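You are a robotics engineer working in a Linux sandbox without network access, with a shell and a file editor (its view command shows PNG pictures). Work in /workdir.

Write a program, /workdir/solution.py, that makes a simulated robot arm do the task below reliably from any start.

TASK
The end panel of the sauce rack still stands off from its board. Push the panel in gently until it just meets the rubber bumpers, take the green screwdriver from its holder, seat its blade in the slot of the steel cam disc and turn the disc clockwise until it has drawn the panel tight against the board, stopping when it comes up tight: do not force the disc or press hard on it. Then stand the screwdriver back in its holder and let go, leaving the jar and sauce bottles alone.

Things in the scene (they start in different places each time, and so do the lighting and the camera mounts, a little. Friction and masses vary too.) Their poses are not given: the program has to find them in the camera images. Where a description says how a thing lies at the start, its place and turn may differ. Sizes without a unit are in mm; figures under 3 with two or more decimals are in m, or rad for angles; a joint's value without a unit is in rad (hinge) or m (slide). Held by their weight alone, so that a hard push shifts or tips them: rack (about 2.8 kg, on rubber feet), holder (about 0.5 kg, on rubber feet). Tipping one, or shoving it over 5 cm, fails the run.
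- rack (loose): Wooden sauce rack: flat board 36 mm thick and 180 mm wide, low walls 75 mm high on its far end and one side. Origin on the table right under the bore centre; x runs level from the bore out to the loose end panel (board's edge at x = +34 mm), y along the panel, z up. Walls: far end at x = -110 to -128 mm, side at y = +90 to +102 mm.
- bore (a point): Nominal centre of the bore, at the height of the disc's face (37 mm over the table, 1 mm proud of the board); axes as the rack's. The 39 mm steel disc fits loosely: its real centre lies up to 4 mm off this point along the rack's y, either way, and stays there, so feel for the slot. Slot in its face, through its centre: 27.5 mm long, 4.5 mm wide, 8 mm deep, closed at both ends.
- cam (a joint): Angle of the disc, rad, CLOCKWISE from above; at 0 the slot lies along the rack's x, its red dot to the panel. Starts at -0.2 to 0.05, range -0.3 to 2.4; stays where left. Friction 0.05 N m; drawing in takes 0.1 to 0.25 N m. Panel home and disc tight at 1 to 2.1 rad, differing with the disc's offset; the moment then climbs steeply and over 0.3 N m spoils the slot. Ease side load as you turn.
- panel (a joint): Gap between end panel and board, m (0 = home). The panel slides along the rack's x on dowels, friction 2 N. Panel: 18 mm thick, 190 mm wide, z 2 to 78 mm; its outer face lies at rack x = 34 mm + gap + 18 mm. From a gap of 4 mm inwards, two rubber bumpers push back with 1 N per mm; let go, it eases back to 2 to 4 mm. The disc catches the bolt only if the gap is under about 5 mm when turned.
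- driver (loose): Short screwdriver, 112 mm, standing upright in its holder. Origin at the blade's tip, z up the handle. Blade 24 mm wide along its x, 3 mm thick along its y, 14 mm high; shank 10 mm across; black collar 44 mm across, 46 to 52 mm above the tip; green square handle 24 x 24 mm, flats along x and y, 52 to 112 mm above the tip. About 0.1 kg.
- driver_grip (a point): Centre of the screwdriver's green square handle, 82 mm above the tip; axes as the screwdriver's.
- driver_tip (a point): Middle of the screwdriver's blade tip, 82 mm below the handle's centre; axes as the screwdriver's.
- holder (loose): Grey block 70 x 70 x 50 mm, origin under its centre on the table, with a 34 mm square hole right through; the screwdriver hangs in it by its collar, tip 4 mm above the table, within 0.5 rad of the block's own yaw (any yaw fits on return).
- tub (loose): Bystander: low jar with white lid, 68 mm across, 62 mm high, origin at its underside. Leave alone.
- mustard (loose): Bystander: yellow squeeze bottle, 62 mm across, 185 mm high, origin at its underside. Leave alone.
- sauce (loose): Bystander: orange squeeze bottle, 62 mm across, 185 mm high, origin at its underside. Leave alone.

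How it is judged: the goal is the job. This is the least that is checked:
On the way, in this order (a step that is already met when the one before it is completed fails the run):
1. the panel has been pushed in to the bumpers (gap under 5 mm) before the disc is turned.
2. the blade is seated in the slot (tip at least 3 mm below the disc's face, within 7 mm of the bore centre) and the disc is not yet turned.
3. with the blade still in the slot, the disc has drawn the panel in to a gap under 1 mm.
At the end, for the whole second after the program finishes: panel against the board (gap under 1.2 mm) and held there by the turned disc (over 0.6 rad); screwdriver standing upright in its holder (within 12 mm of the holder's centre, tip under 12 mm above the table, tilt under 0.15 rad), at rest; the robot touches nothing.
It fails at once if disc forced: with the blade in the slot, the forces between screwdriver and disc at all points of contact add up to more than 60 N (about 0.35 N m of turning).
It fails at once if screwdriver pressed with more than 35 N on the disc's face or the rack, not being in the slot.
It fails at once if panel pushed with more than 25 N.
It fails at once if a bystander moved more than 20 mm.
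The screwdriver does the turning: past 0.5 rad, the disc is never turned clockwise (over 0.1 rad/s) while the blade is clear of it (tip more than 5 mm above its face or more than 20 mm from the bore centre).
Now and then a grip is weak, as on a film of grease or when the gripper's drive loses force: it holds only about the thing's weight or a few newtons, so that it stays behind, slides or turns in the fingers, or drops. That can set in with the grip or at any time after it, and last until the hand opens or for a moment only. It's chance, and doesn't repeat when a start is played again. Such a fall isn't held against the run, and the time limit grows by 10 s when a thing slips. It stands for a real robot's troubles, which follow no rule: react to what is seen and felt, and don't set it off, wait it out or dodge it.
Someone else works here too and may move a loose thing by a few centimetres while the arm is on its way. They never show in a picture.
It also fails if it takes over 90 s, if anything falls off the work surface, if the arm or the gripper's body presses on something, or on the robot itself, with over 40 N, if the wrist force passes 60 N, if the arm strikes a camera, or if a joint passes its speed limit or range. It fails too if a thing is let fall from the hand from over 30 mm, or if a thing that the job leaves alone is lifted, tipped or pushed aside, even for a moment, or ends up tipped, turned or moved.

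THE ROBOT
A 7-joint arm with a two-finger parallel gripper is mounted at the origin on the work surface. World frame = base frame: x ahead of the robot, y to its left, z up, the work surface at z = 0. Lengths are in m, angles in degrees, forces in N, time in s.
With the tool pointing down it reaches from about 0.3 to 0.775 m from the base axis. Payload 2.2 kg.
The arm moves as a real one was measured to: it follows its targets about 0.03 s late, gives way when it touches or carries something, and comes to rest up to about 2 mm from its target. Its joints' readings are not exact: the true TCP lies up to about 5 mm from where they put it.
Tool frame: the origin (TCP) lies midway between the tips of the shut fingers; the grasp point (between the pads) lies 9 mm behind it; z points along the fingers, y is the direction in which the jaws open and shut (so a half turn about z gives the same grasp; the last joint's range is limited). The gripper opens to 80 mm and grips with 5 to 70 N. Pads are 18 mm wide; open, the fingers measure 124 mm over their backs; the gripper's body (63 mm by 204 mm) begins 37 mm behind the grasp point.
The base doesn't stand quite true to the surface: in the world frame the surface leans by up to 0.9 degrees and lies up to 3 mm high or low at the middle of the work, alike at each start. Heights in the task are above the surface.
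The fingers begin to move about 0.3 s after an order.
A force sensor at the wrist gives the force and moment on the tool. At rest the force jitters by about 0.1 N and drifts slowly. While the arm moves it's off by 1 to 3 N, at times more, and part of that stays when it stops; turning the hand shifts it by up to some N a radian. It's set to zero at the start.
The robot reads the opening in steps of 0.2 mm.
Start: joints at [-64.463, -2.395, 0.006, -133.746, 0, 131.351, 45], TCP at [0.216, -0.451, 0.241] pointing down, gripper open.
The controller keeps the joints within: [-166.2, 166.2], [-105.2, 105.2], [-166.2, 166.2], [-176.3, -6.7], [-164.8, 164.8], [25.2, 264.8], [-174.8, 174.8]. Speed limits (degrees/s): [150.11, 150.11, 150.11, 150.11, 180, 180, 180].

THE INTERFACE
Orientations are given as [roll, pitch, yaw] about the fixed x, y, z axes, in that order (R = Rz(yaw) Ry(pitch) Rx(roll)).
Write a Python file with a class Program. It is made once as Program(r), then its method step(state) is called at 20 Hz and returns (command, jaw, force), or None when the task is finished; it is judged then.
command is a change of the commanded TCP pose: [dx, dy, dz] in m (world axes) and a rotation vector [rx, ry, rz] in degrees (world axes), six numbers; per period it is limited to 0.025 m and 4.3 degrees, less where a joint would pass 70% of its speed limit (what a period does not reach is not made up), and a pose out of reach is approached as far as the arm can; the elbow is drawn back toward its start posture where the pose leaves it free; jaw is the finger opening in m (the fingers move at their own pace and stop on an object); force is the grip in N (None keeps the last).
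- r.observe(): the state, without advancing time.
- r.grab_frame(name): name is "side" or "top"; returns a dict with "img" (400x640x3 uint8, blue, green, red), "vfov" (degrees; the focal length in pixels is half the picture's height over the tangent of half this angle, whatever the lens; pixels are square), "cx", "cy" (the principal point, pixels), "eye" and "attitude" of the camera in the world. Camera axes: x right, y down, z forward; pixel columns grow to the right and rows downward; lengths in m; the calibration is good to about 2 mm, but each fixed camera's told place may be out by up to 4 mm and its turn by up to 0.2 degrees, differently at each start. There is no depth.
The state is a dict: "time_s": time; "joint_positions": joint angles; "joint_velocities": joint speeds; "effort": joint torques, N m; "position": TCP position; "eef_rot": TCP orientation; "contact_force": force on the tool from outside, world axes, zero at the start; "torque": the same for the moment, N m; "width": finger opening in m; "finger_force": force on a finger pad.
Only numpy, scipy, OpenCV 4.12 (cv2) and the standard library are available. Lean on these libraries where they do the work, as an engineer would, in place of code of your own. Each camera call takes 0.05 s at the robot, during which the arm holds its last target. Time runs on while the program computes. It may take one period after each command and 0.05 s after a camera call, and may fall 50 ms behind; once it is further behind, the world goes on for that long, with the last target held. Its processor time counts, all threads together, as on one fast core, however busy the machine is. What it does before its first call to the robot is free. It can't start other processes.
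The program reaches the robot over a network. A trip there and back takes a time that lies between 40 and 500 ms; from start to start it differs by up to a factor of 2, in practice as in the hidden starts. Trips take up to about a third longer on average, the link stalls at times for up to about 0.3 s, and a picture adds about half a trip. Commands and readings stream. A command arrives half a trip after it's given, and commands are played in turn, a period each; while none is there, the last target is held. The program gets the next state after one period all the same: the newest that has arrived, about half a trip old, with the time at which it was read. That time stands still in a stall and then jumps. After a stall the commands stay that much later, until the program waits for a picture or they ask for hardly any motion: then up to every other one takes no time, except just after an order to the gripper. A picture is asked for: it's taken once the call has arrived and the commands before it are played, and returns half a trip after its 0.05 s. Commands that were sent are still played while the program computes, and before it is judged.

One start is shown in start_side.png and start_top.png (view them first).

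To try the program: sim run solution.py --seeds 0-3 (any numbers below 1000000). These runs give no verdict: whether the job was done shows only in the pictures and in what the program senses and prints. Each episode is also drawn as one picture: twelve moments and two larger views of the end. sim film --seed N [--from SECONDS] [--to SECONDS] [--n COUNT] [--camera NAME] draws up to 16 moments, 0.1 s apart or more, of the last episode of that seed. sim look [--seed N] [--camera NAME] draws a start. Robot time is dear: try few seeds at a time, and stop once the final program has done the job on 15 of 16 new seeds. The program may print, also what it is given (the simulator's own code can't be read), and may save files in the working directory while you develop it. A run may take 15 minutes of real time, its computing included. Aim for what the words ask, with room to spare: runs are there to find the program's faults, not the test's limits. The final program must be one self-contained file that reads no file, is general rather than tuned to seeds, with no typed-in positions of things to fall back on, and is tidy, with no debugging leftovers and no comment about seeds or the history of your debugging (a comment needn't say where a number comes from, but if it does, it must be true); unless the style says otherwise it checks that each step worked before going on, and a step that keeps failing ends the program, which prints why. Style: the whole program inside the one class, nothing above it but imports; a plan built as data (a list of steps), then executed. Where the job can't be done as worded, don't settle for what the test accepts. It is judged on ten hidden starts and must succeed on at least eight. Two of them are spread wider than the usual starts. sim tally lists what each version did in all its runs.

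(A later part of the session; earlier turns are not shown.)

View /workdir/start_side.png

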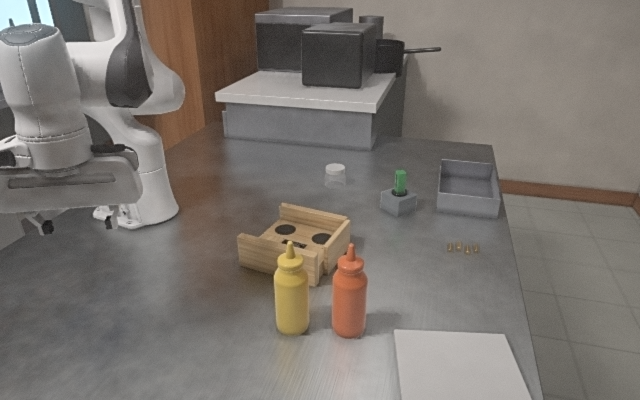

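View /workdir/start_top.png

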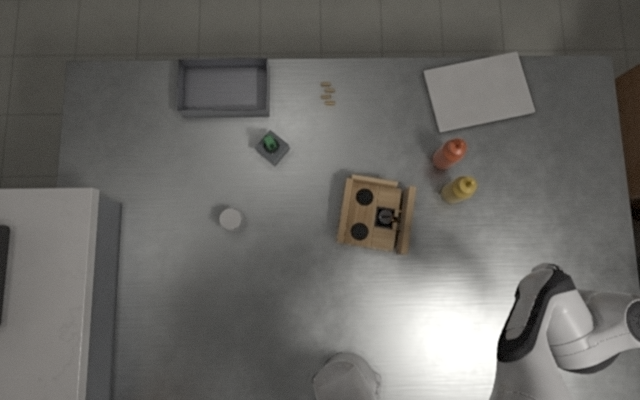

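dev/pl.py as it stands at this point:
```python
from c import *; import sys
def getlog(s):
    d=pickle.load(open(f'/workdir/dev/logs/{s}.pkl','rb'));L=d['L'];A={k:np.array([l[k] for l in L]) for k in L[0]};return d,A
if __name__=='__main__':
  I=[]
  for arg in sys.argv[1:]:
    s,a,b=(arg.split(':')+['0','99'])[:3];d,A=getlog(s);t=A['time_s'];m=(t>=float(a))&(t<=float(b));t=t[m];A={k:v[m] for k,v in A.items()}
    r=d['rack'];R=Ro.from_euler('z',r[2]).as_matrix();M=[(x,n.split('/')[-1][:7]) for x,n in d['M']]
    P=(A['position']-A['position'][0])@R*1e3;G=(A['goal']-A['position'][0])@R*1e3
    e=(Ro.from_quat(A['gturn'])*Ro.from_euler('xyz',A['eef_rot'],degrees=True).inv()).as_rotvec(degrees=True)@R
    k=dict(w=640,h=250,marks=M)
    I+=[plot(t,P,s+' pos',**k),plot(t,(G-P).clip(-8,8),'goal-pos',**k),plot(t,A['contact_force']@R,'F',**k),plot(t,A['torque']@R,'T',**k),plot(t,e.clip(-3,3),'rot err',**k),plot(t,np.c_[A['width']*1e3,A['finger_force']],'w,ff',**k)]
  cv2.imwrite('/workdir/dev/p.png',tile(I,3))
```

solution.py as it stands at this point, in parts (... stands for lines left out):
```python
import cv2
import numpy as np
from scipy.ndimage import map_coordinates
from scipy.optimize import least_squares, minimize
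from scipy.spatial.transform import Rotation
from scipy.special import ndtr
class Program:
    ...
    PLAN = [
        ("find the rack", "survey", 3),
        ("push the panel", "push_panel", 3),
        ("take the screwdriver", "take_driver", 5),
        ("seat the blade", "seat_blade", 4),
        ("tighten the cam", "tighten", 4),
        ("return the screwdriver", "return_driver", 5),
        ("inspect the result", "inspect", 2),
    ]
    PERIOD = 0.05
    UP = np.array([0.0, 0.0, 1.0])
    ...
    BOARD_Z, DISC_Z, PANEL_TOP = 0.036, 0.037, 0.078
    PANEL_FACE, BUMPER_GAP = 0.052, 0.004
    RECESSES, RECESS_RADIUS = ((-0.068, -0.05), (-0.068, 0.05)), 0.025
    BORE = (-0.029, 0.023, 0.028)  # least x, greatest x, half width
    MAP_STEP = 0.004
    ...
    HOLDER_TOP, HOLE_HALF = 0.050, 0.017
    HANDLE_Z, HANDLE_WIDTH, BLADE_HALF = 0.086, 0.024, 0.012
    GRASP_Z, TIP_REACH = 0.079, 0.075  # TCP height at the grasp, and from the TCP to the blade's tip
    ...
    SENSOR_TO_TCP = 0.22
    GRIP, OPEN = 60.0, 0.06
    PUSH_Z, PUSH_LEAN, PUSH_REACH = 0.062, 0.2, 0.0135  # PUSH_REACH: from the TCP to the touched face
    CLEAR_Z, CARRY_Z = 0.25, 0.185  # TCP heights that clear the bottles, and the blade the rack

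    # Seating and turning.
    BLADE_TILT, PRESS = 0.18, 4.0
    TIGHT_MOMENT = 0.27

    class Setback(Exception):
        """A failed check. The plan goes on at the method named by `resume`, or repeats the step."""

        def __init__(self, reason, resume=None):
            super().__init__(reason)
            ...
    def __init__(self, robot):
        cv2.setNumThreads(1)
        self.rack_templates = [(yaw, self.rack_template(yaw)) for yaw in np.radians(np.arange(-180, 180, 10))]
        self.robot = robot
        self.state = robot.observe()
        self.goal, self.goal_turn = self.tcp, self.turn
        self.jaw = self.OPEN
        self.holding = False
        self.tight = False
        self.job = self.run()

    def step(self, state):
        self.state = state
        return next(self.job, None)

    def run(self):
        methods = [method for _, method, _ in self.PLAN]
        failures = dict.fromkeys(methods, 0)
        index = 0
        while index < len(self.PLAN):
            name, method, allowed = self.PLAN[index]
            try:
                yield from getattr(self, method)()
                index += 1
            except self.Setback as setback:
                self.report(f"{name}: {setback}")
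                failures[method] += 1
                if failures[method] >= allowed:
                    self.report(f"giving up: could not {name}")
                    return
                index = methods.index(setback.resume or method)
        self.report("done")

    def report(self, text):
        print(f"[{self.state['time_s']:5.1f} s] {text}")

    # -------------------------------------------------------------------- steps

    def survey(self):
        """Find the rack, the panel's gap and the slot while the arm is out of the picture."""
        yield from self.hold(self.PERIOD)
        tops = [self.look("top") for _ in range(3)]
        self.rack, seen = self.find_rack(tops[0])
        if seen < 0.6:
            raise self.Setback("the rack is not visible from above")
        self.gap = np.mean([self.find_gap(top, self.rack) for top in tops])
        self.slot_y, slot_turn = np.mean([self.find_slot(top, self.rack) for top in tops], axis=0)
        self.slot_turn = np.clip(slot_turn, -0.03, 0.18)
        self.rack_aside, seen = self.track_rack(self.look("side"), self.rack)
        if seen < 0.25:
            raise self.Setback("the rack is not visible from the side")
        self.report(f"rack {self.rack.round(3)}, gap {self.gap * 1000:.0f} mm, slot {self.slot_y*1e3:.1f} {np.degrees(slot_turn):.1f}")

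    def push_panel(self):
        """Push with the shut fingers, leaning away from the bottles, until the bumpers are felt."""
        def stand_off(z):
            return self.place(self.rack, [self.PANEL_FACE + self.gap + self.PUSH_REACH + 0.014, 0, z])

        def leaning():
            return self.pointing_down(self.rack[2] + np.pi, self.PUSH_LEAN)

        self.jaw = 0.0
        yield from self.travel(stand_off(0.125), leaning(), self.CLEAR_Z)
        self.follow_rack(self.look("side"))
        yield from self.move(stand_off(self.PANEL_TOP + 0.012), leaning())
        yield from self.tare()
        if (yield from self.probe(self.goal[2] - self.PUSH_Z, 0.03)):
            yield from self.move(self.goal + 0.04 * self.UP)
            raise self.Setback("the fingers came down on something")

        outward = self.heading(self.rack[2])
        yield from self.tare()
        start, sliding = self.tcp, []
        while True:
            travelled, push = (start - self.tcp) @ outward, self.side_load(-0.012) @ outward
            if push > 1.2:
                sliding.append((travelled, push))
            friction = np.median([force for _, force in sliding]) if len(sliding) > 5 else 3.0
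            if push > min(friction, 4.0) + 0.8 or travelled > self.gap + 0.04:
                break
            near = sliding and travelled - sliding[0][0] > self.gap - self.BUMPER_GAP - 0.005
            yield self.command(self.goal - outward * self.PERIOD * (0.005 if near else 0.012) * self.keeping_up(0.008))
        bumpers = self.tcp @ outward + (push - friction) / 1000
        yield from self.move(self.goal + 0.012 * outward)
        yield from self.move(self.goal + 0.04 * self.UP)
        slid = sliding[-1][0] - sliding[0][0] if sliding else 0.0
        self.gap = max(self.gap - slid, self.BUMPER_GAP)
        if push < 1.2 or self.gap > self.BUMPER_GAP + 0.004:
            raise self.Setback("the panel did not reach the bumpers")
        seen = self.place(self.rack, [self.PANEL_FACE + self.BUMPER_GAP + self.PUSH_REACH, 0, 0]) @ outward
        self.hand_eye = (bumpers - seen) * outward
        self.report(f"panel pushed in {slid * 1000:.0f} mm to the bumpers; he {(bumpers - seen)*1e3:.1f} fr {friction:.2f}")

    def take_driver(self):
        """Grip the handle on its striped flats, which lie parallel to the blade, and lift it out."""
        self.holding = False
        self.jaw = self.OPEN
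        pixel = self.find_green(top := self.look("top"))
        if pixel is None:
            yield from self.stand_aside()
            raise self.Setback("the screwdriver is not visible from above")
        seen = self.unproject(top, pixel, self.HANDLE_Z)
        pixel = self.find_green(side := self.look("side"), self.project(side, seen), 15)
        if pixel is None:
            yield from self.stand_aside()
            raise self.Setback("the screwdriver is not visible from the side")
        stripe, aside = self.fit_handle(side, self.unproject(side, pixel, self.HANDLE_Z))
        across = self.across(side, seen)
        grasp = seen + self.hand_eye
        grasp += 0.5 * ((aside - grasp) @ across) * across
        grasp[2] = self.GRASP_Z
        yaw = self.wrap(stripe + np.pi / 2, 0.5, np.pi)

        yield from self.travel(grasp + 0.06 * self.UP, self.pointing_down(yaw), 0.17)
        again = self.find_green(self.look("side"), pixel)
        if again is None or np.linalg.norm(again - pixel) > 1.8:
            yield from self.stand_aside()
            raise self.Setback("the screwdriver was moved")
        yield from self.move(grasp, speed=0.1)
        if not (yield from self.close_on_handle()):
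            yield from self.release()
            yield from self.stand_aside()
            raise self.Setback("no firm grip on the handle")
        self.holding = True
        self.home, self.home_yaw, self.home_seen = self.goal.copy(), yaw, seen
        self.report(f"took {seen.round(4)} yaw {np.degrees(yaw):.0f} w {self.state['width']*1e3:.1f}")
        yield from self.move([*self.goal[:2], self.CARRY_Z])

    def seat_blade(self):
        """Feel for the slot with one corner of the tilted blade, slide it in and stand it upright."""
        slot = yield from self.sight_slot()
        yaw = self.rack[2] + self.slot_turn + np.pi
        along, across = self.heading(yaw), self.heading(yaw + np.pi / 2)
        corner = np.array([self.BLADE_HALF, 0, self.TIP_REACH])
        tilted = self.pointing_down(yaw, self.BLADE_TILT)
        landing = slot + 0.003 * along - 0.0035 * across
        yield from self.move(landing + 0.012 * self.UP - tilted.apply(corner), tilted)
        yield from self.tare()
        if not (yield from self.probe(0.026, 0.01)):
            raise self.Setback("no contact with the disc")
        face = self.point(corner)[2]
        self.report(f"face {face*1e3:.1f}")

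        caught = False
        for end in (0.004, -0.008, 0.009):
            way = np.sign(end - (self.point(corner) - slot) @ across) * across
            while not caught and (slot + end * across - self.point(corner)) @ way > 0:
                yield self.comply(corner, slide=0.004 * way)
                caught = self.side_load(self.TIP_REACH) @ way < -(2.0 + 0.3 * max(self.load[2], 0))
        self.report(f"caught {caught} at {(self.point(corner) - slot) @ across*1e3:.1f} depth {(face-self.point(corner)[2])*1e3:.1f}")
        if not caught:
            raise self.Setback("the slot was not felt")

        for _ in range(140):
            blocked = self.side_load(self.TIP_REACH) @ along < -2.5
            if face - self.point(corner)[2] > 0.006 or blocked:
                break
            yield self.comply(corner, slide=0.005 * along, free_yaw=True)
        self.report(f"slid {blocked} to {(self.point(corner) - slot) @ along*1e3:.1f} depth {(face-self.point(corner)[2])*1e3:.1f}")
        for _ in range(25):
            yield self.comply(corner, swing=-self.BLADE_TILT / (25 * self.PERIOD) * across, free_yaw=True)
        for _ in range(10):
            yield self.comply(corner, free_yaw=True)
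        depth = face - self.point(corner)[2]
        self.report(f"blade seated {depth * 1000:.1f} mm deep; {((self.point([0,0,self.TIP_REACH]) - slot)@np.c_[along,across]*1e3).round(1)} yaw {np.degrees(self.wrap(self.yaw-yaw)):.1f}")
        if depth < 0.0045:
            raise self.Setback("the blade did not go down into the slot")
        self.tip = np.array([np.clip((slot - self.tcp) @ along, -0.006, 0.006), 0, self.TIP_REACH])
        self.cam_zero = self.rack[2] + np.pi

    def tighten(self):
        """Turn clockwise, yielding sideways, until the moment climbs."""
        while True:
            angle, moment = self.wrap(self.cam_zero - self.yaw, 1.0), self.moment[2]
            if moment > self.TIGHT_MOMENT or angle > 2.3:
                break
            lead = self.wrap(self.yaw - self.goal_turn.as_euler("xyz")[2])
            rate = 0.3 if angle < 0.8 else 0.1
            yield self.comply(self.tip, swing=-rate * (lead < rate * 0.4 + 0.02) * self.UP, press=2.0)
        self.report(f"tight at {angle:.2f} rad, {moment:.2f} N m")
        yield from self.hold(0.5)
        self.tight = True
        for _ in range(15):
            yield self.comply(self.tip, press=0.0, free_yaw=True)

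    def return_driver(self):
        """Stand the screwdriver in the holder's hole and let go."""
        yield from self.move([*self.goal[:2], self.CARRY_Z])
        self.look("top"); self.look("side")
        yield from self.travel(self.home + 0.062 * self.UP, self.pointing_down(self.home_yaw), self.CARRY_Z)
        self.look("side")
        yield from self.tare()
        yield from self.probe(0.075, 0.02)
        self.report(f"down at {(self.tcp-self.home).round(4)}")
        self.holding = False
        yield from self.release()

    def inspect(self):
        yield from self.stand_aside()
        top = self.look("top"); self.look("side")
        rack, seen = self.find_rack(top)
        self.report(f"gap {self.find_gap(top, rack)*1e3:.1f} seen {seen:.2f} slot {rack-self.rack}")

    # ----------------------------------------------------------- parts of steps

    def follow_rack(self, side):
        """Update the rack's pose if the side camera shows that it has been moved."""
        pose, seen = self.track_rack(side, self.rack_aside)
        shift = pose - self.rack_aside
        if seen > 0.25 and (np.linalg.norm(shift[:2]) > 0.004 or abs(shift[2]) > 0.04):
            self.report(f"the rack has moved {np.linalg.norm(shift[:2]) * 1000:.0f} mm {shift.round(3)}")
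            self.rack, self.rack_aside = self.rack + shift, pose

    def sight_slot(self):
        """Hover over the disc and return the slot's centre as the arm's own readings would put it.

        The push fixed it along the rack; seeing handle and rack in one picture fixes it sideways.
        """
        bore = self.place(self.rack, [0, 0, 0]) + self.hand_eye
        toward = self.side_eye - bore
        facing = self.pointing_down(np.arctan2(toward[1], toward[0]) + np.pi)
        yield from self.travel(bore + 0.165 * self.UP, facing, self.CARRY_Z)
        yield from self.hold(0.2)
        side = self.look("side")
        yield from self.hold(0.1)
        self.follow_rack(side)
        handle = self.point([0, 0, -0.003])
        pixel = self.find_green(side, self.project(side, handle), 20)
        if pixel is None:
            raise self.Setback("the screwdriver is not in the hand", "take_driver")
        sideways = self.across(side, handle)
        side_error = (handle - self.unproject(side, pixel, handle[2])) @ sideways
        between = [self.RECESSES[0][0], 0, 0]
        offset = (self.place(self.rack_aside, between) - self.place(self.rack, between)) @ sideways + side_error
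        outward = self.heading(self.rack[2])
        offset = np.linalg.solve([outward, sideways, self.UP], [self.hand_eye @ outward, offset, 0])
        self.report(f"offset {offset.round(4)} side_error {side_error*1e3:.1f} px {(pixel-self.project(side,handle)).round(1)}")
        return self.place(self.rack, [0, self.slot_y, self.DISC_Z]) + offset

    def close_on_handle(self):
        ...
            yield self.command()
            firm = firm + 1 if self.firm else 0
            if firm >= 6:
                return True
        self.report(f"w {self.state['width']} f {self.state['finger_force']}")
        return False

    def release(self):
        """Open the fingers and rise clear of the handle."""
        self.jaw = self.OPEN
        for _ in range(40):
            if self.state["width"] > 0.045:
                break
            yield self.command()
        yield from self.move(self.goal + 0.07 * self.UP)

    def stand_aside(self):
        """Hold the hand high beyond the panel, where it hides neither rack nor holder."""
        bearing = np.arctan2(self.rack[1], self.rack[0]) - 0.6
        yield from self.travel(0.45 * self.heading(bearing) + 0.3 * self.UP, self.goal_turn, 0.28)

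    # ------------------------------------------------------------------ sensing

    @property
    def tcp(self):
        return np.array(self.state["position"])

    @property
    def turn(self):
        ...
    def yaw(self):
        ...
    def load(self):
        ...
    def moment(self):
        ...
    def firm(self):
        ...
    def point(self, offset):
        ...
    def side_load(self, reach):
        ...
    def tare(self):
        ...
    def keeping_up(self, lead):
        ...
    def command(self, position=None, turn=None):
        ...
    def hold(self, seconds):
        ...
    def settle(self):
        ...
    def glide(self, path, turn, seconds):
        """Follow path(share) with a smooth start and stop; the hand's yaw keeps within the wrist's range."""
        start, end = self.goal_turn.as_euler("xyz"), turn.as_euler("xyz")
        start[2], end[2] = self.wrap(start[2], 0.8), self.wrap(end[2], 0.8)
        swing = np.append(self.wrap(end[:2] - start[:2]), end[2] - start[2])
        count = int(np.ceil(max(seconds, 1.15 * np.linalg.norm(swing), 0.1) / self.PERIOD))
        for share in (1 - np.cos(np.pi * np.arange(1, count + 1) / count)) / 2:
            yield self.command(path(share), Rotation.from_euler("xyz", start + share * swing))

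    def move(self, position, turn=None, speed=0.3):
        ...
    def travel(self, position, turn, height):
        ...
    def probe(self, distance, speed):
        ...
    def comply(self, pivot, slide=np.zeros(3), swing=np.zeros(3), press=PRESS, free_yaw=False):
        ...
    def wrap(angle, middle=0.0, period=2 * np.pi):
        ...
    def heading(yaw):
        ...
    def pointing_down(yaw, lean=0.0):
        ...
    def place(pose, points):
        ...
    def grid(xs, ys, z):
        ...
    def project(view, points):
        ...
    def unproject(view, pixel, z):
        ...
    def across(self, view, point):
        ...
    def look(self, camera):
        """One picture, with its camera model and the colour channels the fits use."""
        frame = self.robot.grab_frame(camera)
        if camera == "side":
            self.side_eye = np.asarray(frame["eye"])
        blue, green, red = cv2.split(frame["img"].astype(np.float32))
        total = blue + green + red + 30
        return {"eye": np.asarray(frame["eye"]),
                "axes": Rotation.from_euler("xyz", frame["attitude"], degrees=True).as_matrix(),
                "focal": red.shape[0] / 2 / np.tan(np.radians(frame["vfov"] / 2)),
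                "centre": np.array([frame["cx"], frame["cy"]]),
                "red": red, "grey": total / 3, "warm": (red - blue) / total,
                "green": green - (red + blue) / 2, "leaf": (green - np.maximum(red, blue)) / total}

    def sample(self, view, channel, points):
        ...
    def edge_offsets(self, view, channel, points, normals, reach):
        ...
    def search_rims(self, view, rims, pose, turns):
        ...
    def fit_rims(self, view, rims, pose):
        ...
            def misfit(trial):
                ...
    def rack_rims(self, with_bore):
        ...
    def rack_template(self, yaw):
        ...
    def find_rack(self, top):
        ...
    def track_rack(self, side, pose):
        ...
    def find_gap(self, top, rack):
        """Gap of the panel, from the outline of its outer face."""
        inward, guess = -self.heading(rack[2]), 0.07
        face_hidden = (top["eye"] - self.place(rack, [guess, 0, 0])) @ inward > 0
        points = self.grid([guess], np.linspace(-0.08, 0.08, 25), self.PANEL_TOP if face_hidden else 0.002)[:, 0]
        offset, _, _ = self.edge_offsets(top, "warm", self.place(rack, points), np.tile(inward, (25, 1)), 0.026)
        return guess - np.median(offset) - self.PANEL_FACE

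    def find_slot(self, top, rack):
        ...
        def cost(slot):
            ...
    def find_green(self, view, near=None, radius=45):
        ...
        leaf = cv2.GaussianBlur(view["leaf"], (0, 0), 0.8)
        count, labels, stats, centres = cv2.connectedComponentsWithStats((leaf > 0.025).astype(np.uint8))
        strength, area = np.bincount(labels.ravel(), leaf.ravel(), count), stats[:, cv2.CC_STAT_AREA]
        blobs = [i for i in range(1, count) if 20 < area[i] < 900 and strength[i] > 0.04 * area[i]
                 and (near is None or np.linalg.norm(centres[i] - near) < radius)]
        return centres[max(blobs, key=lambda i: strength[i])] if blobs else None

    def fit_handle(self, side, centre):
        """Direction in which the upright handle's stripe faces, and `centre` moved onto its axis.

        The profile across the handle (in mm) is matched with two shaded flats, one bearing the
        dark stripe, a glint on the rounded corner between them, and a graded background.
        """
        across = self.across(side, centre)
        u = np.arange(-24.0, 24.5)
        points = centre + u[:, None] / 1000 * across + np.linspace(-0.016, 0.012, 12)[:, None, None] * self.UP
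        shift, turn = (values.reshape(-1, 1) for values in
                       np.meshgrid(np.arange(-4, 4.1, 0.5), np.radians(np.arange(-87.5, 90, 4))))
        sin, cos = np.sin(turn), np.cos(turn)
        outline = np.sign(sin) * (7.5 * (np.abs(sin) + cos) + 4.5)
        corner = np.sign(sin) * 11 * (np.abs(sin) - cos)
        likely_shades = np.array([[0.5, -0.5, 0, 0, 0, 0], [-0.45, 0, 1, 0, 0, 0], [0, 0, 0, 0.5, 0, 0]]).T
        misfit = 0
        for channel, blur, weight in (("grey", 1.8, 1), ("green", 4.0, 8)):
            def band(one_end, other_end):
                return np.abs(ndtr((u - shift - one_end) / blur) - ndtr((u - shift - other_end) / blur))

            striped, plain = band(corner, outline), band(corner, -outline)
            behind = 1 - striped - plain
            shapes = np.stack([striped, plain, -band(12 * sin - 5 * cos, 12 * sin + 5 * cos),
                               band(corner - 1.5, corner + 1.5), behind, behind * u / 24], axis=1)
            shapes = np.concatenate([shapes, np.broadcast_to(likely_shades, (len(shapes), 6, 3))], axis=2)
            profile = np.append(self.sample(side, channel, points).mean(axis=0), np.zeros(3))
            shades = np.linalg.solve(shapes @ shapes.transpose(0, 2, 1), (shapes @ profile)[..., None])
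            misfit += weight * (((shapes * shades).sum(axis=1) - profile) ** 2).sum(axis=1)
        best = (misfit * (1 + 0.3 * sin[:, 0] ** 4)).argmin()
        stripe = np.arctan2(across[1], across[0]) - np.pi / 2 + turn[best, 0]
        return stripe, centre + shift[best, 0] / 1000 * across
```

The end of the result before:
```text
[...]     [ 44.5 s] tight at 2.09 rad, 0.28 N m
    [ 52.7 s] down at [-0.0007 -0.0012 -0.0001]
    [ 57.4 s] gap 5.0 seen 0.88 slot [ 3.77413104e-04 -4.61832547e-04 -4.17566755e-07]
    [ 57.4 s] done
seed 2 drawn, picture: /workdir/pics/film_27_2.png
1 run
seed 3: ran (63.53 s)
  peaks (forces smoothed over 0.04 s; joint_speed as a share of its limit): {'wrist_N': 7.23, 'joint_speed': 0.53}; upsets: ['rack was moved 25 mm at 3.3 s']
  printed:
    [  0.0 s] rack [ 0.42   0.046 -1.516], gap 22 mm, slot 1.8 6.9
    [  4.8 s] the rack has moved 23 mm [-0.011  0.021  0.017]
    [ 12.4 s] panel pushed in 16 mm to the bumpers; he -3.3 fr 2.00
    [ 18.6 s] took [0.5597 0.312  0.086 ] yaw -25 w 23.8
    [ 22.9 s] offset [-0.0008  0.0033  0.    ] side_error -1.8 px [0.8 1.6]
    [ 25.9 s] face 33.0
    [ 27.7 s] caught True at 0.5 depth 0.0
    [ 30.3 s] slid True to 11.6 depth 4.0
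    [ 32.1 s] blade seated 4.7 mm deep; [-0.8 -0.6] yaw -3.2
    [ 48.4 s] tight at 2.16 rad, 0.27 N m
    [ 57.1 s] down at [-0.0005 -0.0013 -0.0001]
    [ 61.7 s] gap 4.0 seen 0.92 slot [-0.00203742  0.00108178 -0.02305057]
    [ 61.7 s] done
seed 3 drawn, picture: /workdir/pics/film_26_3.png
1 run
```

```bash
cd /workdir/dev; python3 pl.py 1:24.5:32.5 3:24.5:33 2:22:30; cp p.png p1.png
cat > tq.py <<'E'
from pl import *
I=[]
for s in sys.argv[1:]:
    d,A=getlog(s);t=A['time_s'];T=[x for x,n in d['M'] if n.startswith('tighten')];E=[x for x,n in d['M'] if n.startswith('return')]
    if not T: continue
    m=(t>=T[0])&(t<=(E[0] if E else 99));a=(d['rack'][2]+np.pi-np.radians(A['eef_rot'][m,2])+1)%(2*np.pi)-1
    I+=[plot(a,A['torque'][m,2],s+' Tz vs angle'),plot(t[m],A['torque'][m],'T'),plot(t[m],A['contact_force'][m],'F'),plot(t[m],(A['position'][m]-A['position'][m][0])*1e3,'pos')]
cv2.imwrite('p.png',tile(I,4))
E
python3 tq.py 0 1 2 3
cat > z2.py <<'E'
from pl import *
I=[]
for s in sys.argv[1:]:
    d,A=getlog(s);f=[f for n,t,f in d['F'] if n=='top'][-1];u,v=proj(f,[*d['rack'][:2],.036]).astype(int)
    I.append(cv2.resize(cv2.convertScaleAbs(f['img'][v-40:v+40,u-45:u+35],alpha=1.5),None,fx=6,fy=6,interpolation=cv2.INTER_CUBIC))
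cv2.imwrite('f.png',tile(I,4))
E
python3 z2.py 0 1 2 3
```

View /workdir/dev/p1.png

View /workdir/dev/p.png

View /workdir/dev/f.png

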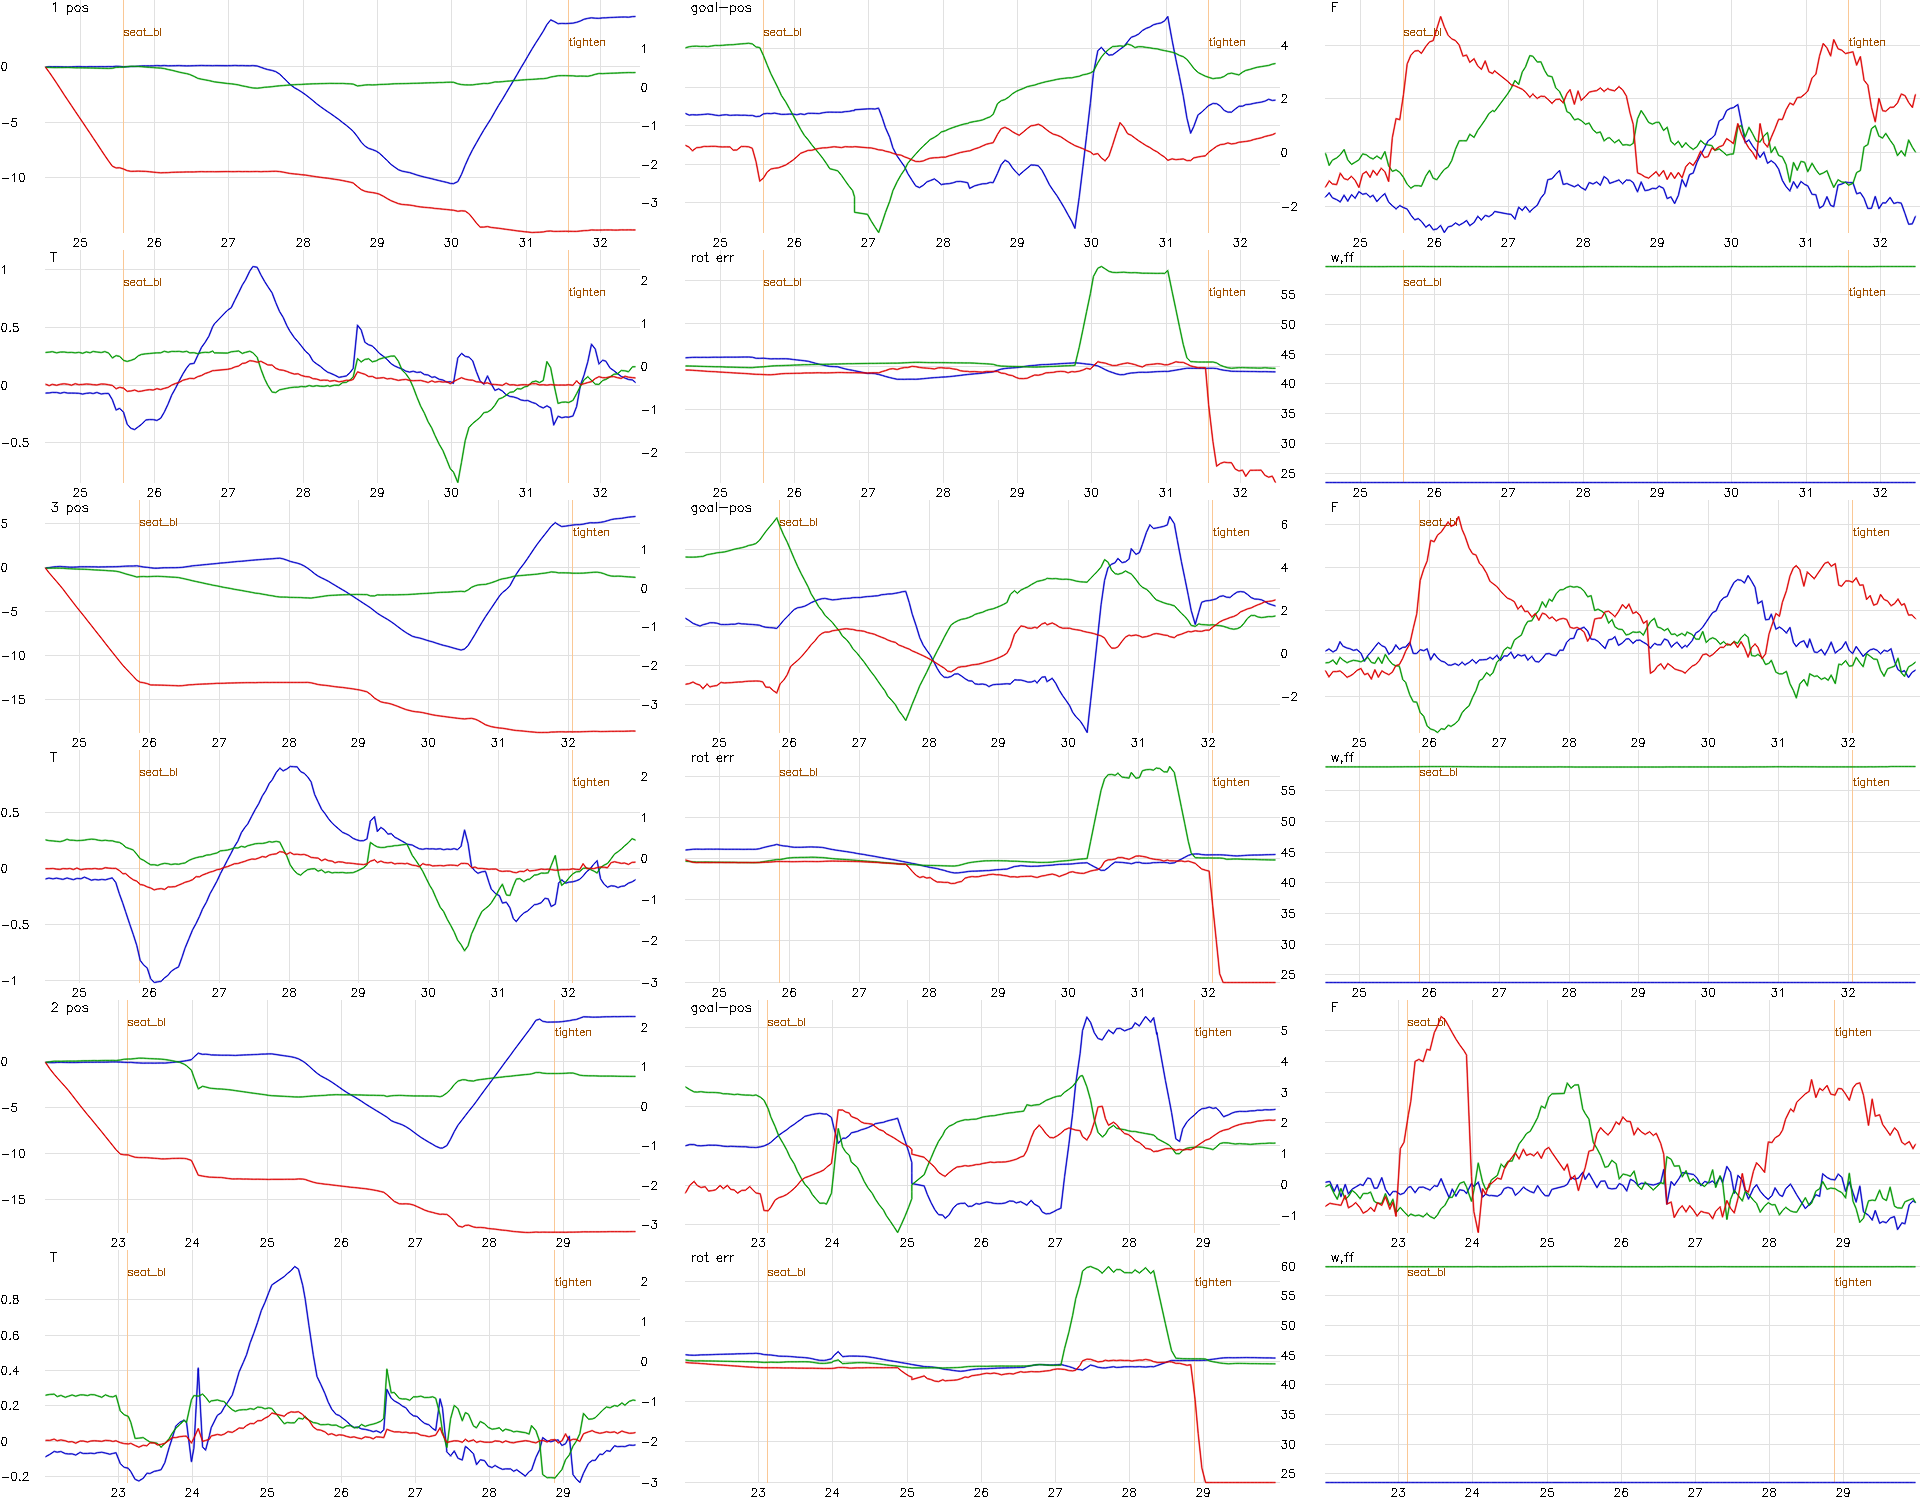

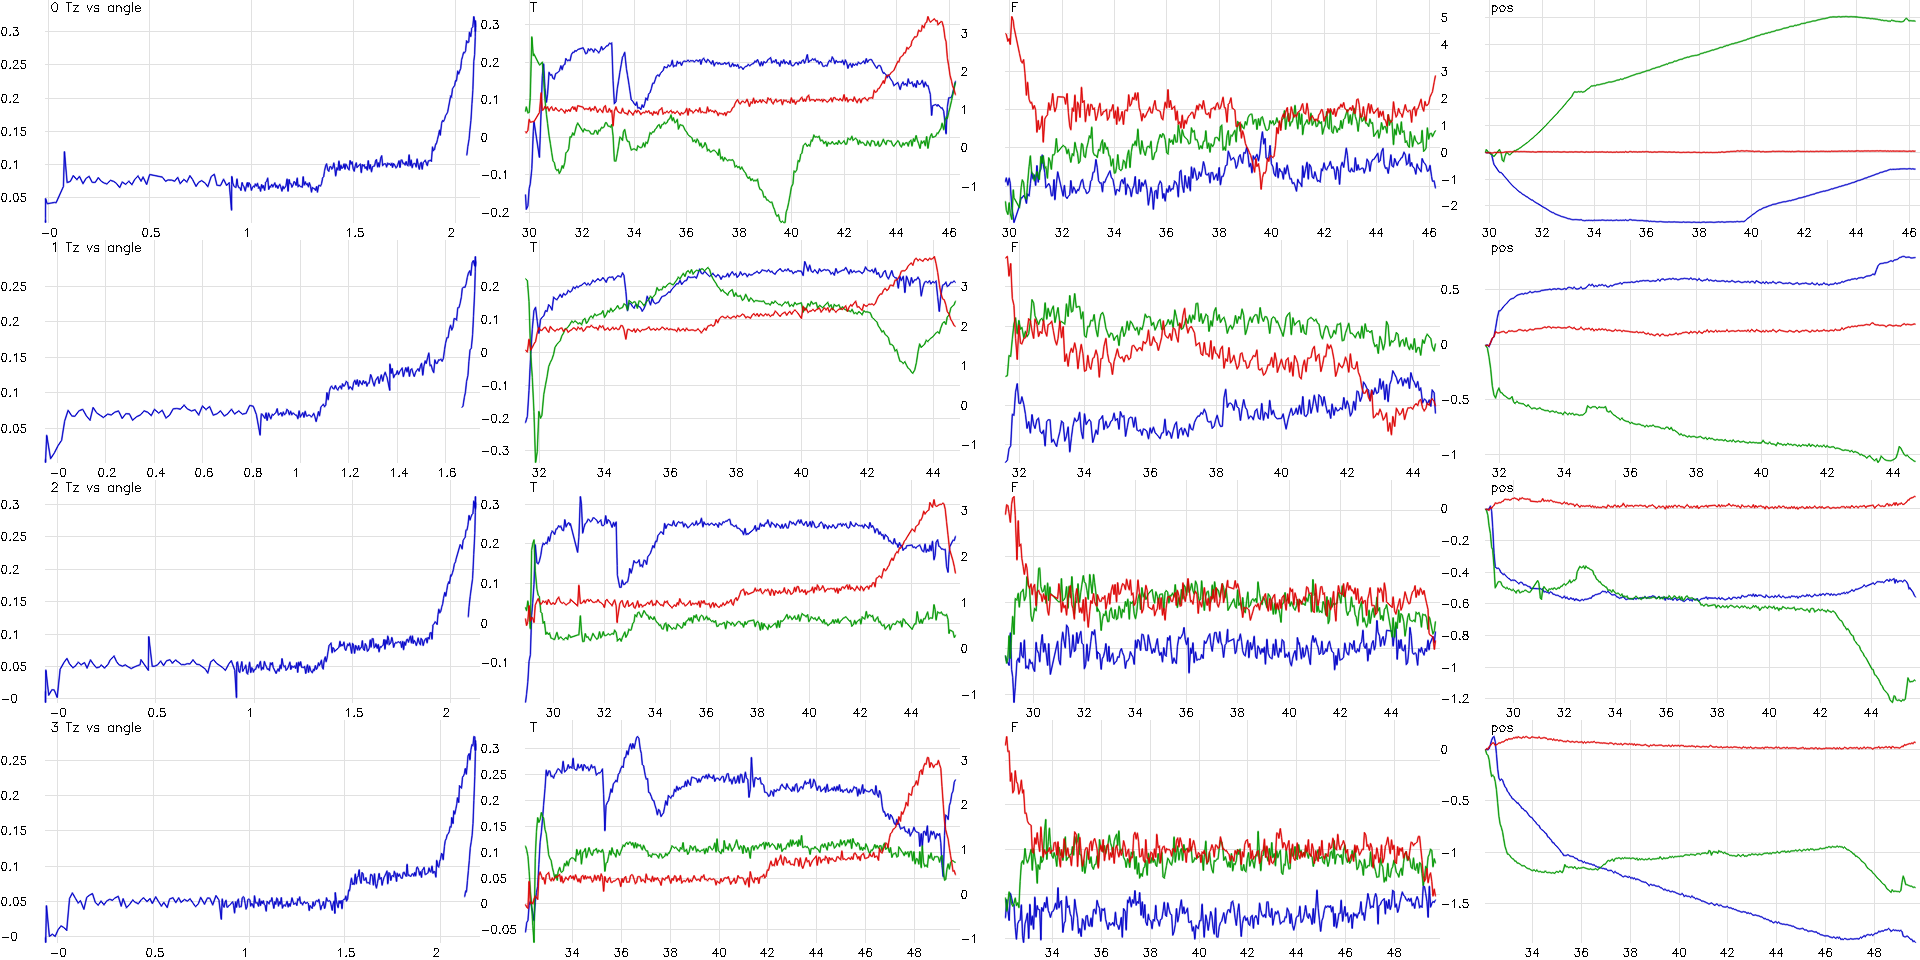

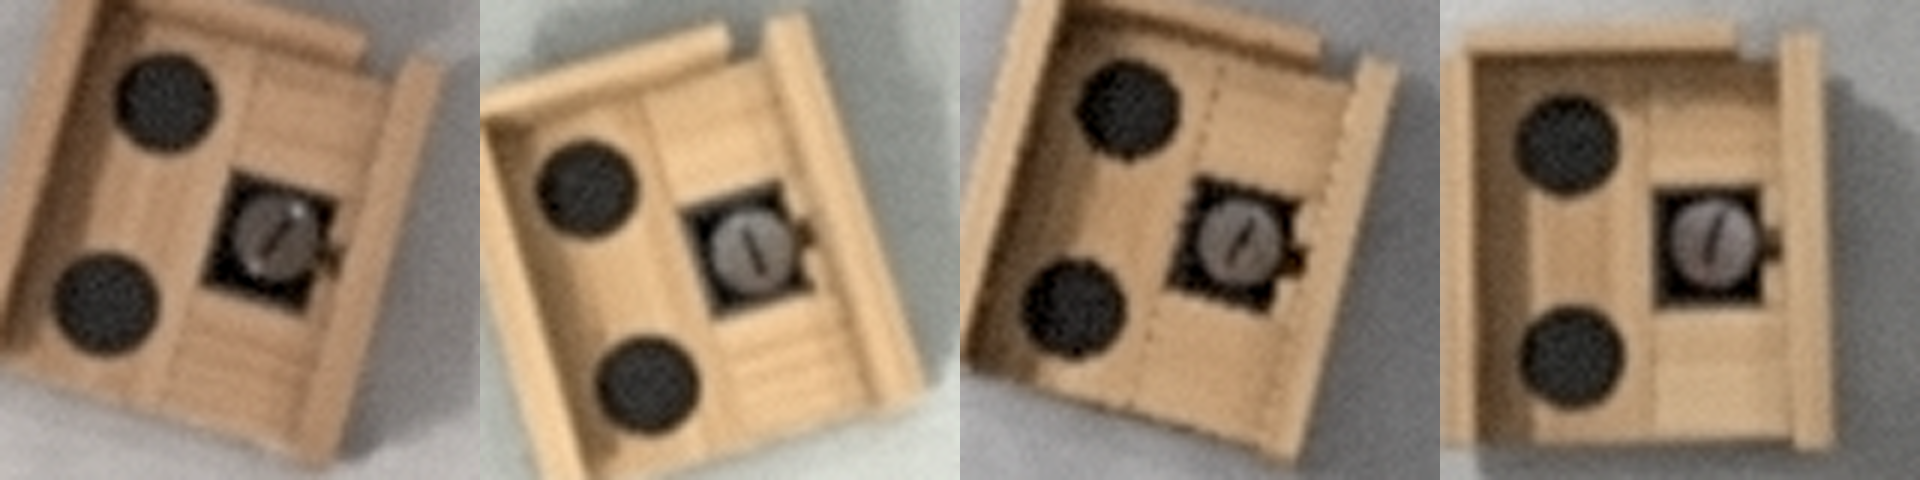

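```bash
cd /workdir; python3 - <<'E'
s=open('solution.py').read()
def rep(a,b,n=1):
    global s
    assert s.count(a)>=1,a
    s=s.replace(a,b)
def between(a,b,new):
    global s
    i=s.index(a);j=s.index(b,i);s=s[:i]+new+s[j:]

between('    def run(self):','    def report(','''    def run(self):
        """Work through the plan, repeating or going back when a check fails."""
        methods = [method for _, method, _ in self.PLAN]
        failures = dict.fromkeys(methods, 0)
        index = 0
        while index < len(self.PLAN):
            name, method, allowed = self.PLAN[index]
            try:
                yield from self.minding_grip(getattr(self, method)())
                index += 1
                if index == methods.index("inspect") and not self.tight:
                    index = methods.index("take_driver")
            except self.Setback as setback:
                self.report(f"{name}: {setback}")
                failures[method] += 1
                if failures[method] >= allowed:
                    self.report(f"giving up: could not {name}")
                    return
                index = methods.index(setback.resume or method)
        self.report("done")

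    def minding_grip(self, action):
        """Run an action, breaking it off if the screwdriver slips or leaves the hand."""
        for command in action:
            yield command
            if not self.holding or self.firm:
                self.firm_yaw = self.yaw
            elif self.state["width"] < self.HANDLE_WIDTH / 2:
                self.holding = self.seated = False
                raise self.Setback("the screwdriver has left the hand", "take_driver")
            elif self.seated:
                yield from self.regrip_in_slot()
            elif not self.slipped:
                self.slipped = True
                raise self.Setback("the grip has gone weak; back to the holder", "return_driver")

''')
rep('''        self.holding = False
        self.tight = False
''','''        self.holding = self.slipped = self.seated = self.tight = False
        self.driver = None
''')
rep('''        self.rack_aside, seen = self.track_rack(self.look("side"), self.rack)
        if seen < 0.25:
            raise self.Setback("the rack is not visible from the side")
''','''        side = self.look("side")
        self.rack_aside, seen = self.track_rack(side, self.rack)
        if seen < 0.25:
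            raise self.Setback("the rack is not visible from the side")
        self.driver = self.find_driver(tops[-1], side)
''')
between('    def take_driver','    def seat_blade','''    def take_driver(self):
        """Grip the handle on its striped flats, which lie parallel to the blade, and lift it out."""
        self.jaw = self.OPEN
        driver, self.driver = self.driver, None
        if driver is None:
            yield from self.stand_aside()
            driver = self.find_driver(self.look("top"), self.look("side"))
        if driver is None:
            raise self.Setback("the screwdriver is not seen standing in its holder")
        grasp = driver["above"] + self.hand_eye
        grasp += 0.5 * ((driver["aside"] - grasp) @ driver["across"]) * driver["across"]
        grasp[2] = self.GRASP_Z
        yaw = self.wrap(driver["stripe"] + np.pi / 2, 0.5, np.pi)

        yield from self.travel(grasp + 0.066 * self.UP, self.pointing_down(yaw), 0.15)
        pixel = self.find_green(self.look("side"), driver["pixel"])
        if pixel is None or np.linalg.norm(pixel - driver["pixel"]) > 1.5:
            raise self.Setback("the screwdriver has been moved")
        yield from self.move(grasp, speed=0.12)
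        for _ in range(3):
            if (yield from self.close_on_handle()):
                break
            yield from self.open_fingers(self.OPEN)
        else:
            yield from self.move(self.goal + 0.07 * self.UP)
            raise self.Setback("no firm grip on the handle")
        self.holding, self.slipped = True, False
        self.home, self.home_yaw = self.goal.copy(), yaw
        self.hole, self.side_shift = driver["above"], driver["aside"] - driver["above"]
        self.report(f"took {grasp.round(4)} yaw {np.degrees(yaw):.0f} w {self.state['width']*1e3:.1f}")
        yield from self.move([*self.goal[:2], self.CARRY_Z])

''')
rep('''        slot = yield from self.sight_slot()
''','''        if self.tight:
            return
        slot = yield from self.sight_slot()
        upright_zero = self.zero_moment
''')
rep('- 0.0035 * across','- 0.0055 * across')
rep('(0.004, -0.008, 0.009)','(0.005, -0.009, 0.009)')
rep('''        for _ in range(25):
            yield''','''        for zero in np.linspace(self.zero_moment, upright_zero, 25):
            self.zero_moment = zero
            yield''')
rep('depth < 0.0045','depth < 0.004')
rep('''        self.cam_zero = self.rack[2] + np.pi
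''','''        self.seated = True
''')
between('    def tighten','    def inspect','''    def tighten(self):
        """Turn clockwise, yielding sideways, until the moment climbs off its drawing-in level."""
        if self.tight:
            return
        angles, moments = [], []
        while True:
            angle = self.wrap(self.rack[2] + np.pi - self.yaw, 1.0)
            angles.append(angle)
            moments.append(self.moment[2])
            moment = np.mean(moments[-3:])
            earlier = [m for a, m in zip(angles, moments) if 0.13 < angle - a < 0.22]
            level = np.median(earlier) if earlier else 0.0
            free = np.median([m for a, m in zip(angles, moments) if a < angles[0] + 0.45])
            drawing = angle > 0.9 and level > free + 0.015
            if moment > self.MOST_MOMENT or (drawing and moment > max(self.TIGHT_MOMENT, level + 0.06)):
                break
            if angle > 2.45 or len(angles) > 600:
                self.seated = False
                raise self.Setback("the disc did not come tight", "give_up")
            rate = 0.08 if moment > max(level + 0.035, 0.13) else 0.17 if angle > 0.9 or moment > 0.11 else 0.35
            lead = self.wrap(self.yaw - self.goal_turn.as_euler("xyz")[2])
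            yield self.comply(self.tip, swing=-rate * (lead < 0.35 * rate + 0.012) * self.UP, press=2.0)
        self.tight = angle > 0.8
        self.report(f"tight at {angle:.2f} rad, {moment:.2f} N m; level {level:.3f} free {free:.3f}")
        for back in [0.15] * 6 + [0.0] * 8:
            yield self.comply(self.tip, swing=back * self.UP, press=0.0, free_yaw=not back)
        yield from self.move(self.goal + 0.012 * self.UP, speed=0.03)
        self.seated = False

    def return_driver(self):
        """Stand the screwdriver in the holder's hole and let go."""
        if not self.slipped:
            yield from self.move([*self.goal[:2], self.CARRY_Z])
            self.follow_hole(self.look("top"))
        if np.linalg.norm((self.goal - self.home)[:2]) > 0.01 or self.goal[2] > 0.15:
            yield from self.travel(self.home + 0.07 * self.UP, self.pointing_down(self.home_yaw), self.CARRY_Z)
            expected = self.hole + self.side_shift
            hole = self.find_hole(self.look("side"), expected)
            self.report(f"side hole {None if hole is None else (hole-expected).round(4)}")
            if hole is not None and np.linalg.norm((hole - expected)[:2]) > 0.012:
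                yield from self.stand_aside()
                self.follow_hole(self.look("top"))
                yield from self.travel(self.home + 0.07 * self.UP, self.pointing_down(self.home_yaw), self.CARRY_Z)
            yield from self.move(self.home + 0.054 * self.UP)
        yield from self.tare()
        if (yield from self.probe(self.goal[2] - self.home[2] - 0.036, 0.025)):
            raise self.Setback("the blade met the holder's top")
        yield from self.move(np.append(self.goal[:2], self.home[2] + 0.008), speed=0.08)
        landed = yield from self.probe(0.016, 0.015)
        self.report(f"down {landed} at {(self.tcp-self.home).round(4)}")
        self.holding = False
        yield from self.open_fingers(self.OPEN)
        yield from self.move(self.goal + 0.07 * self.UP)

''')
between('    def release(self)','    # ------------------------------------------------------------------ sensing','''    def open_fingers(self, width):
        self.jaw = width
        for _ in range(40):
            yield self.command()
            if self.state["width"] > width - 0.003:
                return

    def regrip_in_slot(self):
        """Turn back to where the grip last held, and take a fresh hold while the slot bears the tool."""
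        self.report("the grip has gone weak; gripping afresh")
        back = Rotation.from_rotvec((self.wrap(self.firm_yaw - self.goal_turn.as_euler("xyz")[2]) + 0.06) * self.UP)
        yield from self.move(self.goal, back * self.goal_turn)
        for _ in range(3):
            yield from self.open_fingers(0.034)
            if (yield from self.close_on_handle()):
                return
        raise self.Setback("no firm grip on the handle")

    def follow_hole(self, top):
        """Update the place to put the screwdriver down if the holder is seen to have moved."""
        hole = self.find_hole(top, self.hole)
        self.report(f"top hole {None if hole is None else (hole-self.hole).round(4)}")
        if hole is not None and np.linalg.norm((hole - self.hole)[:2]) > 0.006:
            self.home = self.home + (hole - self.hole) * [1, 1, 0]
            self.hole = hole

    def stand_aside(self):
        """Hold the hand high beyond the panel, where it hides neither rack nor holder."""
        bearing = np.arctan2(self.rack[1], self.rack[0]) - 0.65
        if self.goal[2] < self.CARRY_Z - 0.01:
            yield from self.move([*self.goal[:2], self.CARRY_Z])
        yield from self.move(0.4 * self.heading(bearing) + 0.35 * self.UP, speed=0.4)

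''')
rep('''        yield from self.hold(0.2)
        side = self.look("side")
        yield from self.hold(0.1)
''','''        yield from self.tare()
        side = self.look("side")
''')
rep('    TIGHT_MOMENT = 0.27','    TIGHT_MOMENT, MOST_MOMENT = 0.19, 0.265')
rep('1.15 * np.linalg.norm(swing)','1.25 * np.linalg.norm(swing)')
rep('"red": red, "grey": total / 3,','"red": red, "grey": total / 3, "brown": red - blue,')
rep('self.edge_offsets(top, "warm"','self.edge_offsets(top, "brown"')
rep('''    def fit_handle(self''','''    def find_hole(self, view, near):
        """Centre of the empty holder's hole near a point, or None."""
        normals = np.repeat([self.heading(quarter * np.pi / 2) for quarter in range(4)], 8, axis=0)
        along = np.tile(np.linspace(-0.011, 0.011, 8), 4)[:, None] * np.cross(self.UP, normals)
        rims = (normals * self.HOLE_HALF + along + self.HOLDER_TOP * self.UP, normals)
        guess = self.search_rims(view, rims, np.array([near[0], near[1], 0]), np.arange(6) * np.pi / 12)
        pose, seen = self.fit_rims(view, rims, guess)
        self.hs = seen
        return np.array([pose[0], pose[1], near[2]]) if seen > 0.6 else None

    def find_driver(self, top, side):
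        """The upright handle as each camera places it and the way its stripe faces, or None."""
        pixel = self.find_green(top)
        if pixel is None:
            return None
        above = self.unproject(top, pixel, self.HANDLE_Z)
        pixel = self.find_green(side, self.project(side, above), 8)
        if pixel is None:
            return None
        stripe, aside = self.fit_handle(side, self.unproject(side, pixel, self.HANDLE_Z))
        return {"above": above, "aside": aside, "across": self.across(side, above), "pixel": pixel, "stripe": stripe}

    def fit_handle(self''')
open('solution.py','w').write(s)
E
cd dev; cat > t4.py <<'E'
from pl import *; sys.path.insert(0,'..')
from solution import Program
np.set_printoptions(precision=1,suppress=True)
p=Program.__new__(Program);p.rack_templates=[(y,p.rack_template(y)) for y in np.radians(np.arange(-180,180,10))]
class R:
    def grab_frame(s,n): return s.f
p.robot=R()
def V(f): p.robot.f=f; return p.look('x')
if __name__=='__main__':
  for s in sys.argv[1:]:
    d,A=getlog(s);F=d['F'];T=[V(f) for n,t,f in F if n=='top'];S=[V(f) for n,t,f in F if n=='side']
    D=p.find_driver(T[0],S[0]);print(s,[round(p.find_gap(t,p.find_rack(t)[0])*1e3,1) for t in(T[0],T[-1])])
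    for v,e in((T[-2],D['above']),(S[-3],D['aside']),(S[-2],D['aside'])):
        h=p.find_hole(v,e);print('  ',None if h is None else (h-e)*1e3,p.hs)
E
python3 t4.py 0 1 2 3
```

```text
0 [np.float64(16.0), np.float64(-0.5)]
   [1.  1.3 0. ] 0.8125
   [-1.4  7.7  0. ] 0.65625
   None 0.53125
1 [np.float64(20.5), np.float64(-0.0)]
   [-0.9 -1.1  0. ] 0.6875
   None 0.4375
   [-0.6 -0.9  0. ] 0.78125
2 [np.float64(23.0), np.float64(-0.0)]
   [1.1 1.  0. ] 0.8125
   [0.2 7.7 0. ] 0.9375
   None 0.5
3 [np.float64(19.0), np.float64(-0.0)]
   [1.5 0.6 0. ] 0.9375
   None 0.4375
   None 0.59375
```

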